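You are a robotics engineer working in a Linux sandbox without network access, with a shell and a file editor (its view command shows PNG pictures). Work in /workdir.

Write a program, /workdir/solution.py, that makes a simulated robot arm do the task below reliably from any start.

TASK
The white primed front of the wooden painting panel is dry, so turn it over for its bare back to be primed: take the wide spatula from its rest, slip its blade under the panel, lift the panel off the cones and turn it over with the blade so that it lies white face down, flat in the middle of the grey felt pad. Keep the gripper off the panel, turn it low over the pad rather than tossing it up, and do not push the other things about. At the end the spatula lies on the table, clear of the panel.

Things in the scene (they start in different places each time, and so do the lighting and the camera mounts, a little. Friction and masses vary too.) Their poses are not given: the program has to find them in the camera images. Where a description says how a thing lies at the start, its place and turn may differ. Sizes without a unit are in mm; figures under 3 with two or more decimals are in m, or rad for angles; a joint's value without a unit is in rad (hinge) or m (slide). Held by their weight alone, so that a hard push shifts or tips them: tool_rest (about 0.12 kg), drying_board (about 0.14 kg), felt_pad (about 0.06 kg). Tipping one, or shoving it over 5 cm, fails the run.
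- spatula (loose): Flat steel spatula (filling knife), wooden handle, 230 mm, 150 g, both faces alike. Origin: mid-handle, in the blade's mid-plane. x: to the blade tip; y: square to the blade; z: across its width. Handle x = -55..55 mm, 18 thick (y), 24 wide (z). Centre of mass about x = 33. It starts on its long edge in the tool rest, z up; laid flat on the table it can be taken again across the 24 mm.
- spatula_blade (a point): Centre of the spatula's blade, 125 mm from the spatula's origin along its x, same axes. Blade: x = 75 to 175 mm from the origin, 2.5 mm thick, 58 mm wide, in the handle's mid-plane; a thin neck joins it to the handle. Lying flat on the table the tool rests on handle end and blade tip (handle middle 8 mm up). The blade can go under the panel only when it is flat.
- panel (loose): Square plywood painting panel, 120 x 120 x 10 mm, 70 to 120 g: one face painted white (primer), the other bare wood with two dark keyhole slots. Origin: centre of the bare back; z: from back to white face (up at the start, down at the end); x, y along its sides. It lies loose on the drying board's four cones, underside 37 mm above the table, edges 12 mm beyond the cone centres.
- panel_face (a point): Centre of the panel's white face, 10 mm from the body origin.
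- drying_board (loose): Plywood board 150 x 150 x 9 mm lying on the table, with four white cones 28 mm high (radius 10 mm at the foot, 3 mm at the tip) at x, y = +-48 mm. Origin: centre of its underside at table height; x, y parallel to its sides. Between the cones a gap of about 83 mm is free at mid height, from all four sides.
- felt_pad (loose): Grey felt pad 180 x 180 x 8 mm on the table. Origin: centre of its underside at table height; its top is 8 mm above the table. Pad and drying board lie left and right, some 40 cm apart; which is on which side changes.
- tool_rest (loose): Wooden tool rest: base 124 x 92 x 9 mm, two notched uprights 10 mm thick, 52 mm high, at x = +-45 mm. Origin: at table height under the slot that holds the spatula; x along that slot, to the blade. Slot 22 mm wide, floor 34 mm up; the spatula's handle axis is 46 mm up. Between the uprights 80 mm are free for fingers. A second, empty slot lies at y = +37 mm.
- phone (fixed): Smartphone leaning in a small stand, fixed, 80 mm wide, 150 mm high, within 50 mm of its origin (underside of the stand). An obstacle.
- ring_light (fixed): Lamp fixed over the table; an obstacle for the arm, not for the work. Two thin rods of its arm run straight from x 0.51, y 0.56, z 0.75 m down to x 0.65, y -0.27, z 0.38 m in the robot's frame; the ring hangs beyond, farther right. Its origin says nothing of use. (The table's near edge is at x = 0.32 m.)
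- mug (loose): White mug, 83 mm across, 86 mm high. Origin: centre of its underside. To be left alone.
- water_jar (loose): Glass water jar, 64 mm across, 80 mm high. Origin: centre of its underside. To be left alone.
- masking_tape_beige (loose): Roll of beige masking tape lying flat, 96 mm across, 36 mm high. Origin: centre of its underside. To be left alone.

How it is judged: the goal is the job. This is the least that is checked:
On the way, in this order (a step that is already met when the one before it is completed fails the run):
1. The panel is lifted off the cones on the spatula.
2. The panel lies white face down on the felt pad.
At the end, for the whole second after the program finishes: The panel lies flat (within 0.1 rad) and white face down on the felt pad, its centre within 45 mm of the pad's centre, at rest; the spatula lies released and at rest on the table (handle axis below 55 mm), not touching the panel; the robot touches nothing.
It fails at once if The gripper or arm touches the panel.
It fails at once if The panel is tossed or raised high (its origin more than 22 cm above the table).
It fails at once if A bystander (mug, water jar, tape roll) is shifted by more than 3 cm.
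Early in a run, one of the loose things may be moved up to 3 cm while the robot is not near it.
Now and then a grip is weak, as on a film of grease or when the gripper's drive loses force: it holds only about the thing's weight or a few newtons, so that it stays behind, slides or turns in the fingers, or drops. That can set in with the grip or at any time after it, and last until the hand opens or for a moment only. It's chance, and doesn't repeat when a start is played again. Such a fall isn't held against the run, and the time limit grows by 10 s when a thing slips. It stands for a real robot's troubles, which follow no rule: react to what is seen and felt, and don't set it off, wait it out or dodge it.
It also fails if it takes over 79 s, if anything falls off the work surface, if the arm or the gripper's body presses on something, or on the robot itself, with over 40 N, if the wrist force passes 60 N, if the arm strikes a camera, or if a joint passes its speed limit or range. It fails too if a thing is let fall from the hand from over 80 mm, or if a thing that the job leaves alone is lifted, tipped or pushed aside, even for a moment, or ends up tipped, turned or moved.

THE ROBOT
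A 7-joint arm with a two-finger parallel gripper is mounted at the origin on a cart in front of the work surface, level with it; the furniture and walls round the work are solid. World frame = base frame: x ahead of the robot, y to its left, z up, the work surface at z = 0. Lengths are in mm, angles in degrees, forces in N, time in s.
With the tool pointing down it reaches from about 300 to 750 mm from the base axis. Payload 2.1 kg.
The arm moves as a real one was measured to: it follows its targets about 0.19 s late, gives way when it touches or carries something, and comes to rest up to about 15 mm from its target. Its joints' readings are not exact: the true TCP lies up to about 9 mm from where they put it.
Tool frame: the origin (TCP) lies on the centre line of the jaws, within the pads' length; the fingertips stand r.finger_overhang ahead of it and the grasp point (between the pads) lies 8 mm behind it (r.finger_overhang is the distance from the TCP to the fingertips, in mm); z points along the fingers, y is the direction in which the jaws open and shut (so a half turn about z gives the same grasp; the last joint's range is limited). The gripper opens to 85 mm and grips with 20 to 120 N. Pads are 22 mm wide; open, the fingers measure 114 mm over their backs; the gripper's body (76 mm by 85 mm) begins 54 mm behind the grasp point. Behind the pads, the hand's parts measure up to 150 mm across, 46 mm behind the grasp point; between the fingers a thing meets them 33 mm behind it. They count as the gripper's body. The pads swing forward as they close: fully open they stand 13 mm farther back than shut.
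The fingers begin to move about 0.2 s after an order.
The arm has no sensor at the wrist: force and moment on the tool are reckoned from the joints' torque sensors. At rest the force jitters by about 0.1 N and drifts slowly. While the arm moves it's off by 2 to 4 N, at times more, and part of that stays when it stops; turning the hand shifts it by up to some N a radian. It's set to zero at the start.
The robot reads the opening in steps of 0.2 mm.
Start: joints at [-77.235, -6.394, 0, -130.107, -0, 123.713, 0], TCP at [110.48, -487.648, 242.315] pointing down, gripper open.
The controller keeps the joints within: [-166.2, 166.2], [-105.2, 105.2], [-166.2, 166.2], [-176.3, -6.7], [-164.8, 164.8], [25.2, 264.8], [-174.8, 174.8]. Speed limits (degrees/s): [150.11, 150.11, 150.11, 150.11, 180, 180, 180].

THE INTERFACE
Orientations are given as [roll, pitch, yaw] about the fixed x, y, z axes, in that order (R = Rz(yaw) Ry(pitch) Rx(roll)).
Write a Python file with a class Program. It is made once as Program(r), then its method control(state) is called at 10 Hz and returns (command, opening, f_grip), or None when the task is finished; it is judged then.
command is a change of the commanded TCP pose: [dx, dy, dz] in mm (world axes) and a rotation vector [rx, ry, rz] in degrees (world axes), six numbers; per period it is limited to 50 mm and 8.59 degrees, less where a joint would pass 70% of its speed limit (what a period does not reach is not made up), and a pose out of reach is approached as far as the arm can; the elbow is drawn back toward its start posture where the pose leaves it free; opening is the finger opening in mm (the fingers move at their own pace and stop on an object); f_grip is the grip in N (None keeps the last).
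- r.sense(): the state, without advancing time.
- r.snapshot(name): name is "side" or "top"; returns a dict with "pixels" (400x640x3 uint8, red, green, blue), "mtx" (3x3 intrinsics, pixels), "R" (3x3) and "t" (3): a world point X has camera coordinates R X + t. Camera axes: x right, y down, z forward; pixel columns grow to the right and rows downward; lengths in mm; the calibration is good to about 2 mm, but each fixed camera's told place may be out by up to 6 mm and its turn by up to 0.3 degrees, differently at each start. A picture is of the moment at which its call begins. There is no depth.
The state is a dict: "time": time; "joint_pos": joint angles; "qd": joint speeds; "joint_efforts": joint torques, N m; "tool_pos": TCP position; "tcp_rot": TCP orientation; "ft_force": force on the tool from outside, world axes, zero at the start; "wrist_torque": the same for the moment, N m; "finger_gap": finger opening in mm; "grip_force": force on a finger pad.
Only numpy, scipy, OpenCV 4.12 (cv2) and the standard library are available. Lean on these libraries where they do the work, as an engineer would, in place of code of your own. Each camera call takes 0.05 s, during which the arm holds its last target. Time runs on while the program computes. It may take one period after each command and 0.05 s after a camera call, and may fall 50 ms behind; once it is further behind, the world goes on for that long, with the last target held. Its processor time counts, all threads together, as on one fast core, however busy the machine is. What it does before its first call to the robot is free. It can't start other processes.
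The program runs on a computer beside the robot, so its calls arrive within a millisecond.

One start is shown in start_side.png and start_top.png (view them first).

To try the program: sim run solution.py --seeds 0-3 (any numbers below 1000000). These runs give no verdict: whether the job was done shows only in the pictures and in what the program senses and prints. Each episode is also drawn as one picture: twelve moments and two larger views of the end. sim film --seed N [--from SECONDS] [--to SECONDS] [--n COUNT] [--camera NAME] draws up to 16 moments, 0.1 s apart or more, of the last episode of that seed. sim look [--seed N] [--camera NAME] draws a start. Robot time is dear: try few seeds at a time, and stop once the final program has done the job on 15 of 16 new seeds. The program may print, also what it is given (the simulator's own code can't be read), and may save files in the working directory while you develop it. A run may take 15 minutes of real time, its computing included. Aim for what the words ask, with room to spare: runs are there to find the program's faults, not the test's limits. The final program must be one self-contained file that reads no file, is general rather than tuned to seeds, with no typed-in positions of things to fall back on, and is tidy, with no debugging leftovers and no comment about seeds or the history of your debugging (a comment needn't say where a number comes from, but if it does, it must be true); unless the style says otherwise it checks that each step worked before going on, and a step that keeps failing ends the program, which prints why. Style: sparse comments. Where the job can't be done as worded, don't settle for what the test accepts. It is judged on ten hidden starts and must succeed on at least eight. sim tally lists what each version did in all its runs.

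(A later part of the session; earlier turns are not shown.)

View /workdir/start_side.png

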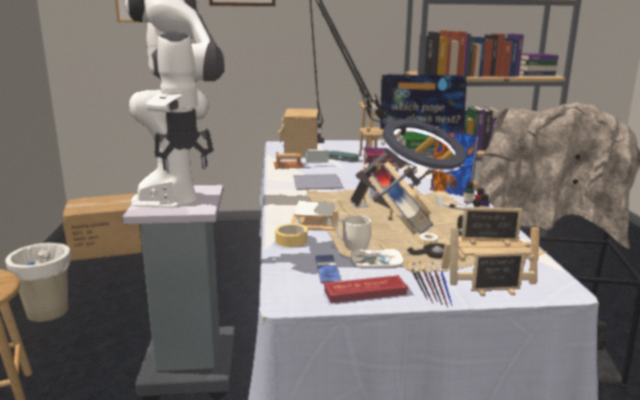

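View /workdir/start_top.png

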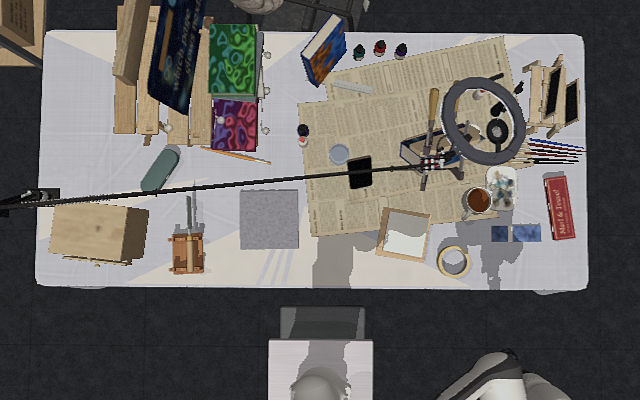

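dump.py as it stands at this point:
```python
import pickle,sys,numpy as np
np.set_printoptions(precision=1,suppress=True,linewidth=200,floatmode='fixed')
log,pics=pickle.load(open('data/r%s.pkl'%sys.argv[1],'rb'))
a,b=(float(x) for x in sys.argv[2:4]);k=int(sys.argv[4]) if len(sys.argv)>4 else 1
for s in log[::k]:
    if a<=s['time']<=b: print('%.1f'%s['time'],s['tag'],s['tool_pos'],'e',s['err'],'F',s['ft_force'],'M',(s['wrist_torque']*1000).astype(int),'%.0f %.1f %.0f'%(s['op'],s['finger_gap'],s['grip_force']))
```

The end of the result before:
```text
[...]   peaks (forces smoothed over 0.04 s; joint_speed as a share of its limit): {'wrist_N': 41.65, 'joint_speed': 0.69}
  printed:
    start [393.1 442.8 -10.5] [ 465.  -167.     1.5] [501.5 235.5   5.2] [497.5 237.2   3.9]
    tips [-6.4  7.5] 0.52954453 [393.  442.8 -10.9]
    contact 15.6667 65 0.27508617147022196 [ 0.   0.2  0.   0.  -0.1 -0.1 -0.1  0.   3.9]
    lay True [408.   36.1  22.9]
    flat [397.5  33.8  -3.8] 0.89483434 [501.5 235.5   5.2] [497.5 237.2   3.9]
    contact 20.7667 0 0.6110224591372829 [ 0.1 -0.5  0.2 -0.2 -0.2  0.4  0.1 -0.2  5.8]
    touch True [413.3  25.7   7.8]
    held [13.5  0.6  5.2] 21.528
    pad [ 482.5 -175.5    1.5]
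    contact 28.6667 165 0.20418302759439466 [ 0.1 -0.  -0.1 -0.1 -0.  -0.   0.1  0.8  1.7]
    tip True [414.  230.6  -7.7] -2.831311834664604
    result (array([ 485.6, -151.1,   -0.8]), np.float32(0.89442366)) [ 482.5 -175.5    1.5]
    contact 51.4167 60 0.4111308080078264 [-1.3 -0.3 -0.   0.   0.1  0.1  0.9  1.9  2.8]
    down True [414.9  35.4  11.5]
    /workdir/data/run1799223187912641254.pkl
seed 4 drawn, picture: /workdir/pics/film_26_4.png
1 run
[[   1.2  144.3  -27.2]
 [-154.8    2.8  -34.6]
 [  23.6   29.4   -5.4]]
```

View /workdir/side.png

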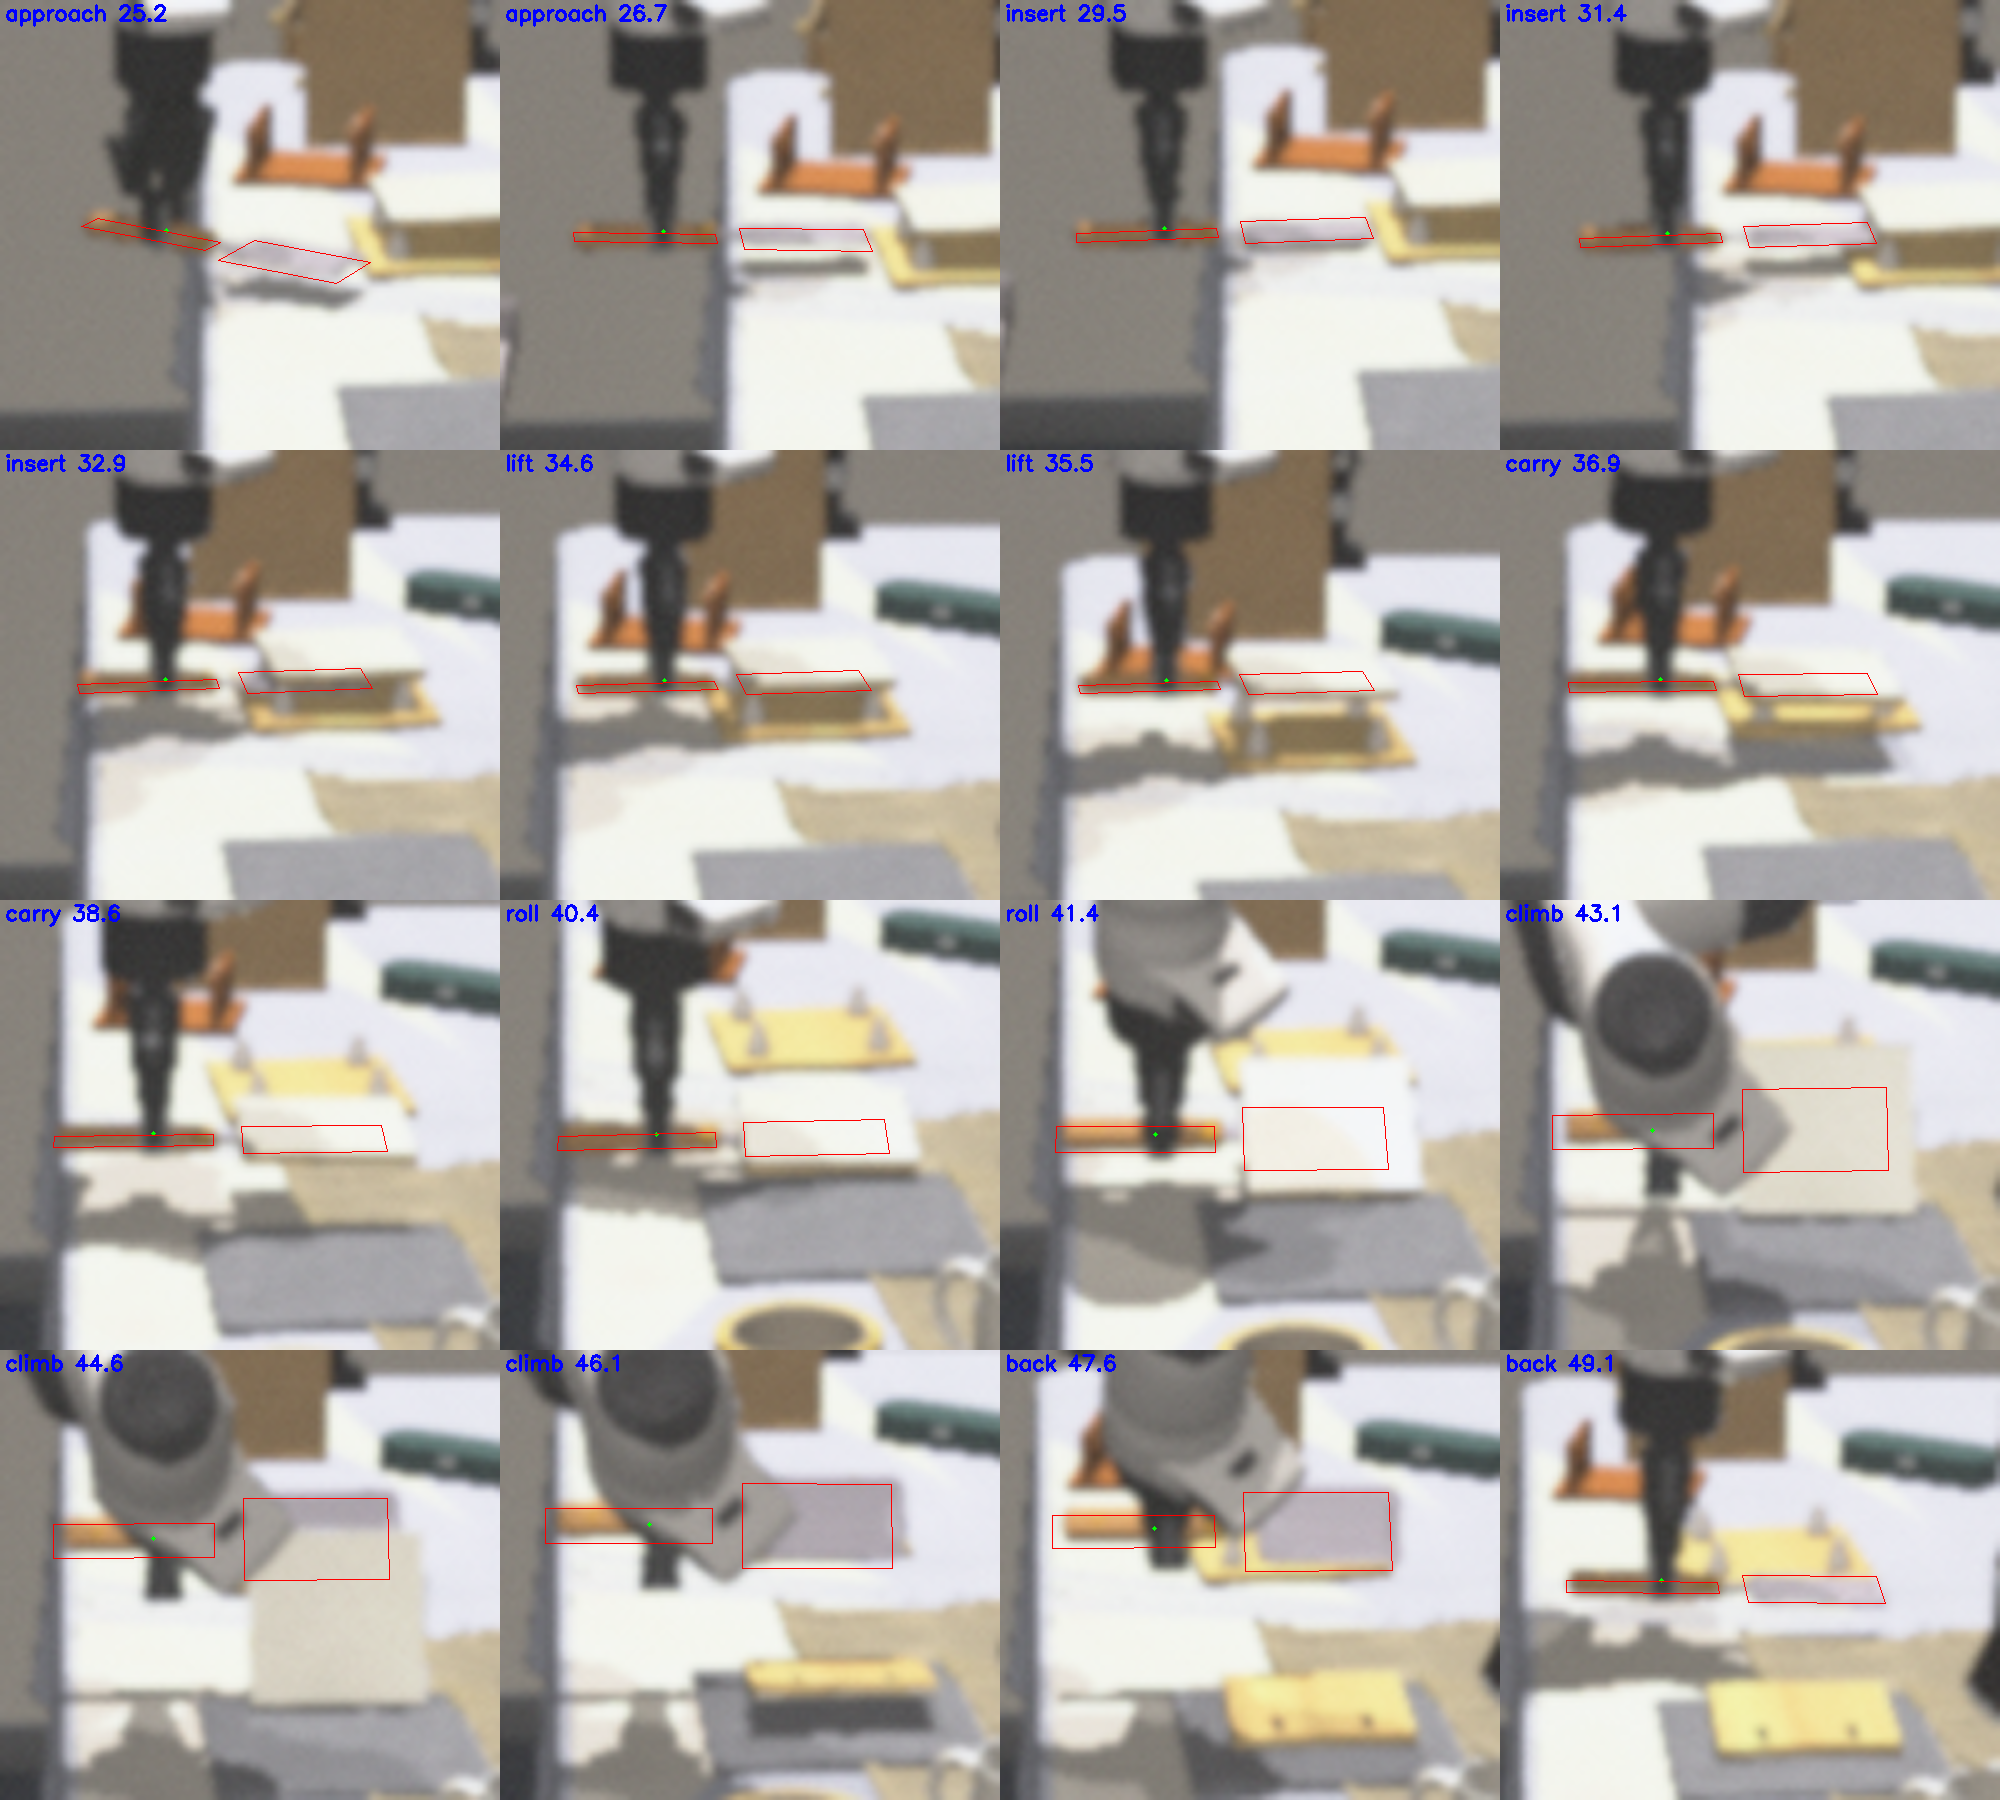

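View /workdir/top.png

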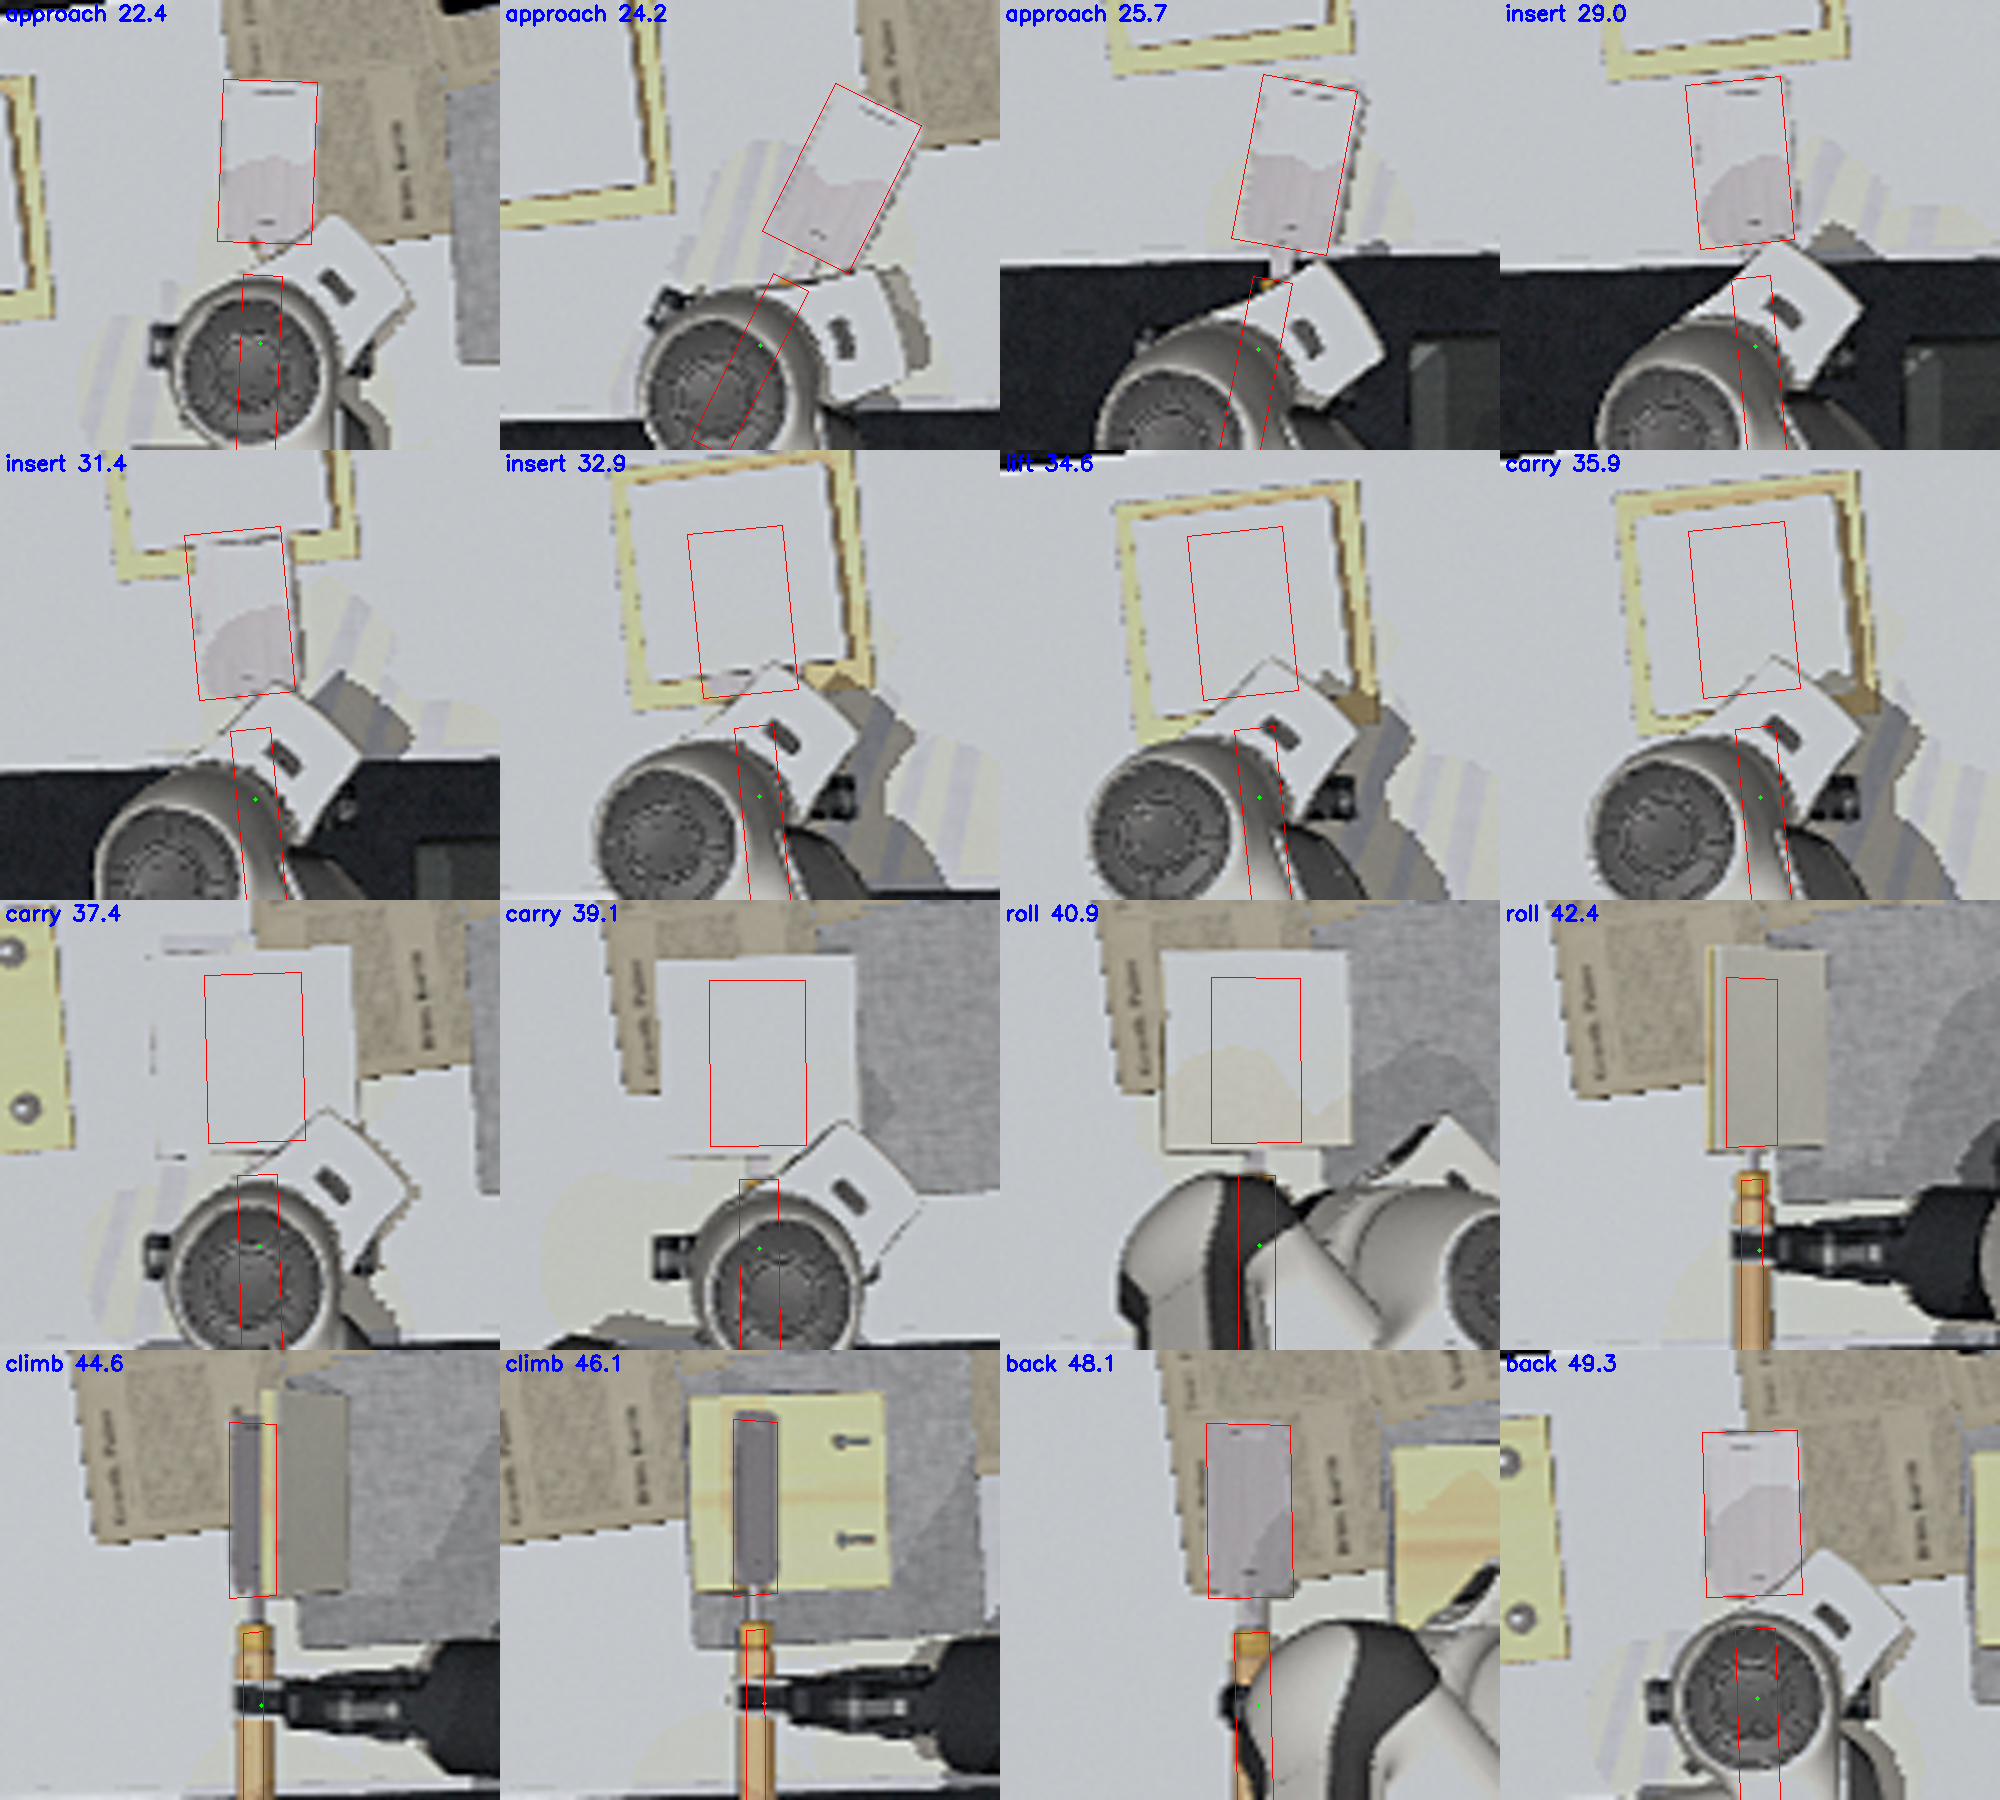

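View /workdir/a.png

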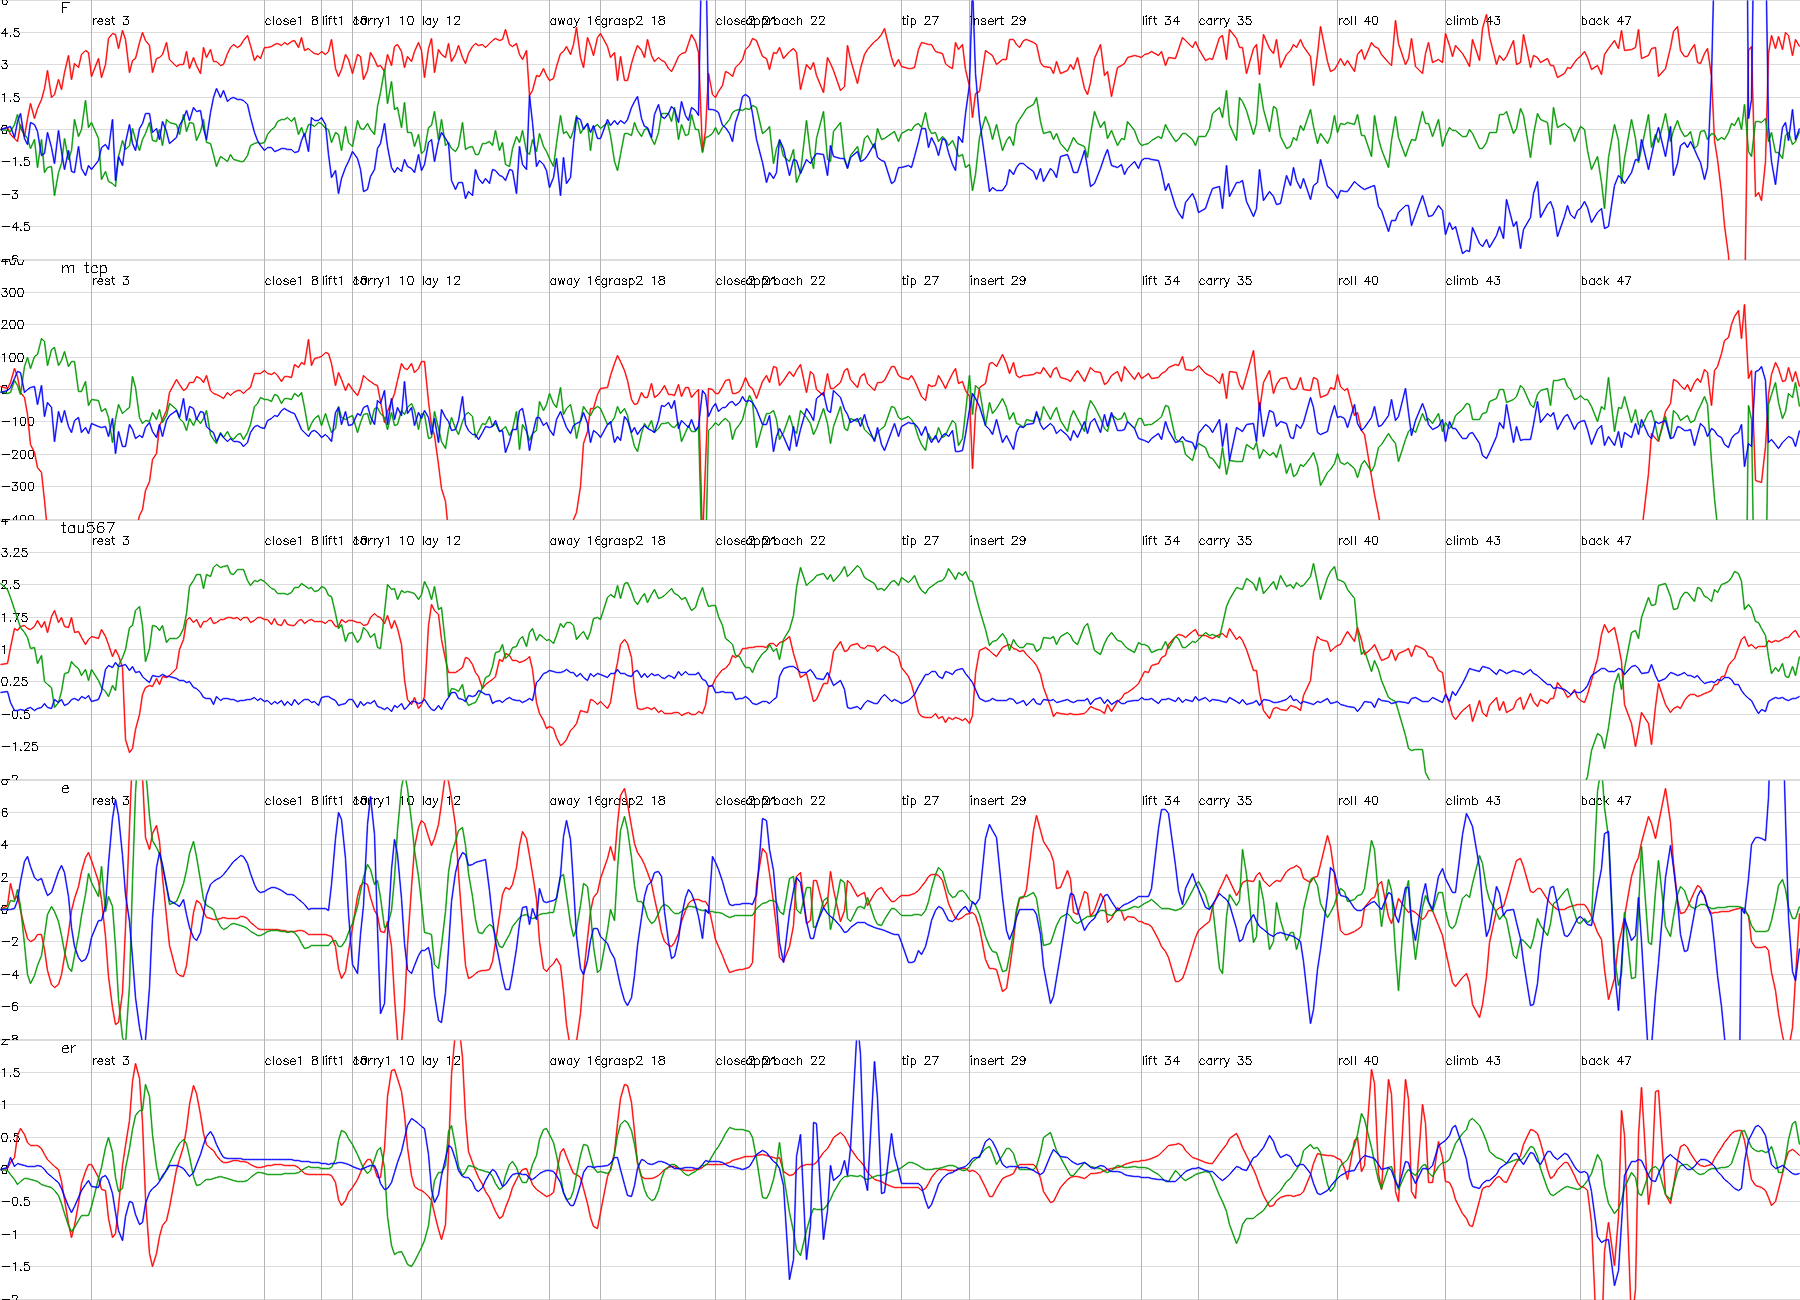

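```bash
cd /workdir; python3 dump.py 4 27.5 31.6; python3 dump.py 4 50 53; sim film --seed 4 --from 45.1 --to 46.6 --n 16 --camera top; python3 - <<'E'
import cv2,glob,numpy as np,os
f=max(glob.glob('pics/part*'),key=os.path.getmtime);im=cv2.imread(f);print(im.shape)
t=[cv2.resize(im[r*225+100:r*225+160,c*300+140:c*300+220],None,fx=5,fy=5,interpolation=cv2.INTER_CUBIC) for r in range(4) for c in range(4)]
cv2.imwrite('b.png',np.vstack([np.hstack(t[i:i+4]) for i in range(0,16,4)]))
E
```

View /workdir/b.png

```text
27.6 tip [257.3 211.6  23.5] e [ 2.1  1.3 -0.7 -0.1  0.0 -0.5] F [ 4.0 -0.2 -0.4] M [ -30 -485  163] 0 21.5 102
27.7 tip [257.3 210.8  21.2] e [ 2.1  2.2 -0.1 -0.0  0.0 -0.4] F [ 3.6 -0.1 -0.7] M [ -20 -431  141] 0 21.5 102
27.8 tip [257.3 210.3  19.3] e [ 2.1  2.6  0.2 -0.0  0.0 -0.2] F [ 3.6 -0.5 -1.2] M [ -53 -459  165] 0 21.5 102
27.9 tip [257.6 210.6  17.9] e [ 1.8  2.3  0.1  0.0  0.0 -0.1] F [ 3.5 -0.3 -0.4] M [ -36 -423  142] 0 21.5 102
28.0 tip [258.3 211.2  16.7] e [ 1.1  1.7 -0.3 -0.0  0.0 -0.1] F [ 3.0 -0.5 -0.5] M [ -82 -352  137] 0 21.5 102
28.1 tip [259.0 211.9  15.4] e [ 0.4  1.1 -0.6 -0.0  0.1 -0.1] F [ 2.9 -0.7 -1.1] M [ -99 -354  148] 0 21.5 102
28.2 tip [259.6 212.2  13.9] e [-0.2  0.8 -0.7 -0.0  0.1 -0.0] F [ 2.8 -0.5 -1.6] M [ -37 -364  129] 0 21.5 102
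28.3 tip [260.0 212.1  12.1] e [-0.6  0.8 -0.6 -0.0  0.0 -0.0] F [ 4.0 -0.8 -1.9] M [ -73 -547  192] 0 21.5 102
28.4 tip [260.0 211.8  10.2] e [-0.6  1.1 -0.3  0.0  0.0  0.0] F [ 3.7 -1.3 -0.3] M [-194 -425  193] 0 21.5 102
28.5 tip [259.9 211.7   8.3] e [-0.5  1.2  0.1  0.0 -0.0  0.0] F [ 3.9 -1.1 -0.6] M [-168 -483  191] 0 21.5 102
28.6 tip [259.7 211.9   6.6] e [-0.3  1.0  0.2  0.0 -0.0  0.0] F [ 2.8 -1.8  0.8] M [-292 -376  141] 0 21.5 102
28.7 insert [259.6 212.3   5.4] e [-0.2  0.6 -0.2 -0.0  0.0  0.1] F [ 2.0 -1.6  2.1] M [-278 -364   65] 0 21.5 102
28.8 insert [259.6 212.5   4.9] e [-0.2  0.4  0.5 -0.0  0.1  0.2] F [ 0.6 -2.8  6.7] M [-710  -23   17] 0 21.5 103
28.9 insert [259.8 212.6   5.0] e [-0.3  0.3  0.3 -0.0  0.2  0.2] F [ 1.7 -2.1  2.6] M [-405 -284   30] 0 21.5 102
29.0 insert [260.5 213.2   5.4] e [-1.1 -0.3  0.7 -0.1  0.2  0.2] F [ 1.8 -0.4  0.4] M [ -54 -285   51] 0 21.5 102
29.2 insert [262.4 214.6   6.5] e [-3.1 -1.7  4.4 -0.3  0.3  0.4] F [ 3.6  0.6 -1.5] M [ 110 -477  111] 0 21.5 102
29.3 insert [262.9 215.2   7.3] e [-3.6 -2.3  5.3 -0.4  0.4  0.5] F [ 3.5  0.1 -2.9] M [  95 -528  122] 0 21.5 102
29.4 insert [262.9 215.5   9.4] e [-3.7 -2.6  4.9 -0.4  0.2  0.4] F [ 3.4 -0.5 -2.7] M [   2 -475  136] 0 21.5 102
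29.5 insert [262.8 215.6  13.4] e [-3.7 -2.7  4.4 -0.3  0.1  0.3] F [ 3.0  0.2 -2.8] M [ 103 -423   92] 0 21.5 102
29.7 insert [264.1 216.7  23.3] e [-5.1 -3.8  0.7 -0.1  0.2  0.1] F [ 3.2 -1.0 -2.8] M [ -51 -486  163] 0 21.5 102
29.8 insert [263.8 216.6  26.3] e [-4.9 -3.7 -1.3 -0.1  0.3  0.0] F [ 3.3 -0.5 -2.6] M [  -8 -469  142] 0 21.5 102
29.9 insert [262.7 215.7  27.8] e [-3.7 -2.8 -1.8 -0.1  0.3  0.0] F [ 4.2 -0.3 -1.9] M [ -10 -581  162] 0 21.5 102
30.0 insert [260.8 214.3  27.9] e [-1.9 -1.4 -1.2 -0.1  0.2  0.0] F [ 4.2 -0.7 -2.1] M [ -41 -601  185] 0 21.5 102
30.1 insert [259.1 212.9  27.2] e [-0.2  0.0 -0.5  0.0  0.1  0.0] F [ 3.9  0.2 -1.8] M [  73 -526  134] 0 21.5 102
30.2 insert [258.2 212.1  26.7] e [ 0.7  0.8 -0.0  0.1  0.0  0.0] F [ 3.8  0.5 -1.6] M [ 110 -504  115] 0 21.5 102
30.3 insert [258.2 212.1  26.7] e [ 0.7  0.8  0.0  0.1 -0.0  0.0] F [ 4.1  0.7 -1.6] M [ 155 -552  120] 0 21.5 102
30.4 insert [258.2 212.1  26.7] e [ 1.2  0.8  0.0  0.1 -0.0  0.0] F [ 4.2  1.0 -1.7] M [ 197 -583  110] 0 21.5 102
30.6 insert [258.2 212.1  26.7] e [ 4.9  1.1  0.0  0.1 -0.0 -0.0] F [ 4.0  1.2 -1.9] M [ 231 -551  106] 0 21.5 102
30.7 insert [258.8 212.6  27.0] e [ 5.8  0.7 -0.3  0.0  0.1 -0.0] F [ 4.0  1.5 -2.3] M [ 286 -561   68] 0 21.5 102
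30.8 insert [261.3 214.3  28.3] e [ 4.9 -0.9 -1.6 -0.1  0.3 -0.1] F [ 3.1  0.4 -1.8] M [ 100 -404  109] 0 21.5 102
30.9 insert [265.7 215.9  30.2] e [ 4.2 -2.2 -3.5 -0.3  0.5 -0.0] F [ 2.9 -0.2 -2.4] M [  35 -413  121] 0 21.5 102
31.1 insert [275.8 216.4  32.5] e [ 3.5 -2.1 -5.8 -0.5  0.6  0.2] F [ 2.9 -0.1 -1.8] M [  11 -366  101] 0 21.5 102
31.2 insert [279.1 216.0  32.1] e [ 3.0 -1.6 -5.3 -0.5  0.4  0.3] F [ 2.6 -0.5 -2.0] M [ -20 -343  110] 0 21.5 102
31.3 insert [283.5 215.7  31.0] e [ 1.3 -1.0 -4.2 -0.4  0.3  0.3] F [ 3.1 -0.2 -2.2] M [  30 -449  133] 0 21.5 102
31.4 insert [289.4 215.6  29.5] e [ 1.4 -0.5 -2.8 -0.3  0.2  0.2] F [ 2.6 -0.7 -1.2] M [ -75 -325  123] 0 21.5 102
31.6 insert [301.1 216.2  26.7] e [ 2.4 -0.2  0.0 -0.2 -0.0  0.2] F [ 2.7 -1.0 -1.2] M [-142 -309  141] 0 21.5 102
50.0 back [414.5  35.4  25.8] e [ 0.5  0.2 -1.5  0.3  0.0 -0.0] F [ 3.7 -0.1 -0.6] M [ -19 -493  128] 0 21.5 102
50.1 back [413.9  35.5  22.5] e [ 1.1  0.1 -0.2  0.2 -0.0  0.0] F [ 4.0 -0.9 -0.9] M [-109 -551  179] 0 21.5 102
50.2 back [413.5  35.4  19.5] e [ 1.5  0.2  0.8  0.1 -0.1  0.1] F [ 3.1 -0.7 -1.3] M [ -80 -437  143] 0 21.5 102
50.3 back [413.6  35.3  17.1] e [ 1.4  0.3  1.2  0.1 -0.1  0.1] F [ 3.0 -0.1 -1.5] M [  12 -454  104] 0 21.5 102
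50.4 back [414.2  35.3  15.4] e [ 0.8  0.3  0.9  0.1 -0.1  0.2] F [ 3.5 -0.1 -2.3] M [  58 -567  115] 0 21.5 102
50.5 back [414.8  35.4  14.1] e [ 0.2  0.2  0.2  0.1 -0.0  0.1] F [ 3.8 -0.5 -1.8] M [ -16 -572  147] 0 21.5 102
50.6 back [415.3  35.6  12.7] e [-0.3  0.0 -0.4  0.1  0.0  0.1] F [ 2.4 -0.2  2.4] M [ -75 -159  123] 0 21.5 102
50.7 back [415.2  35.5  12.4] e [-0.2  0.1 -2.1  0.2  0.0  0.0] F [-0.5 -0.2  8.2] M [ 19 469 123] 0 21.5 103
50.8 back [415.2  35.5  12.3] e [-0.2  0.1 -4.1  0.3  0.0 -0.0] F [-1.4 -0.5 10.6] M [-15 716 139] 0 21.5 103
50.9 back [415.2  35.5  12.2] e [-0.2  0.1 -6.0  0.3  0.0 -0.1] F [-2.9 -0.4 13.6] M [  34 1099  137] 0 21.5 104
51.0 back [415.1  35.5  12.1] e [-0.1  0.2 -7.9  0.4  0.0 -0.1] F [-4.4 -0.5 17.4] M [  52 1535  152] 0 21.5 104
51.1 back [415.2  35.5  12.1] e [-0.1  0.2 -9.8  0.5  0.0 -0.2] F [-5.9 -0.1 20.8] M [ 103 1949  152] 0 21.5 105
51.2 back [415.1  35.5  11.9] e [ -0.1   0.2 -11.6   0.6   0.1  -0.3] F [-7.8  0.3 25.6] M [ 192 2432  112] 0 21.5 105
51.3 back [415.0  35.4  11.7] e [ -0.0   0.2 -13.5   0.6   0.2  -0.3] F [-10.0   0.2  30.4] M [ 191 2927   92] 0 21.5 106
51.4 back [414.9  35.4  11.5] e [  0.1   0.2 -15.3   0.6   0.4  -0.3] F [-11.8   0.6  35.5] M [ 256 3381   78] 50 21.5 107
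51.5 back [414.9  35.5  11.5] e [ 0.1  0.1  0.1  0.6  0.6 -0.3] F [-11.8  -0.0  36.1] M [  72 3283   63] 50 21.5 107
51.6 back [415.1  35.5  11.8] e [-0.1  0.1 -0.3  0.4  0.6  0.1] F [-8.4  1.2 24.3] M [ 416 2562  200] 50 21.5 105
51.7 back [415.4  36.0   9.6] e [-0.4 -0.4  1.9  0.1  0.5  0.4] F [ 3.7 -1.0  0.5] M [-129 -540  174] 50 34.8 0
51.8 back [417.0  36.6   7.5] e [-2.0 -1.0  4.0 -0.2  0.3  0.5] F [ 3.8 -1.2  1.4] M [-134 -522  181] 50 49.1 0
51.9 back [417.4  37.0   7.1] e [-2.4 -1.4  4.4 -0.3  0.3  0.7] F [-3.1  0.4 14.2] M [-208 1465  -45] 50 50.1 7
52.0 back [417.4  37.0   7.1] e [-2.4 -1.4  4.4 -0.3  0.3  0.7] F [-2.9  0.4 14.2] M [-211 1463  -47] 50 50.1 7
52.1 back [417.4  37.0   7.1] e [-2.4 -1.4  4.4 -0.3  0.3  0.6] F [-3.3  0.3 13.6] M [-224 1529  -59] 50 50.1 6
52.2 back [417.3  37.0   7.2] e [-2.3 -1.4  4.3 -0.3  0.3  0.5] F [-1.5  0.5  9.1] M [-81 976 -21] 50 50.1 4
52.3 back [417.5  36.9   7.7] e [-2.5 -1.3  6.9 -0.4  0.3  0.3] F [ 3.5 -0.6  0.2] M [-101 -524  163] 50 50.1 0
52.4 back [418.9  36.3  10.3] e [-3.9 -0.7 12.6 -0.6  0.3  0.1] F [ 4.4 -0.1 -1.5] M [  26 -700  147] 50 50.1 0
52.5 back [420.0  35.2  18.0] e [-5.0  0.4 16.8 -0.5  0.2  0.0] F [ 3.7 -1.0 -2.5] M [ -83 -642  169] 50 50.1 0
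52.6 back [421.5  34.1  32.3] e [-6.4  1.5 16.7 -0.3 -0.0  0.0] F [ 4.3 -1.1 -1.4] M [-101 -663  184] 50 50.1 0
52.7 back [422.8  33.8  51.7] e [-7.8  1.8 12.3 -0.1 -0.0  0.1] F [ 3.7 -1.3  0.1] M [-186 -509  172] 50 50.1 0
52.8 back [423.6  34.4  72.5] e [-8.6  1.2  5.7  0.1  0.2  0.0] F [ 4.5 -0.3  0.3] M [  -8 -653  159] 50 50.1 0
52.9 back [423.7  35.5  90.6] e [-8.7  0.2 -0.5  0.3  0.5 -0.0] F [ 4.3 -0.1 -0.5] M [  51 -693  148] 50 50.1 0
picture: /workdir/pics/part_2_4.png
(900, 1200, 3)
```

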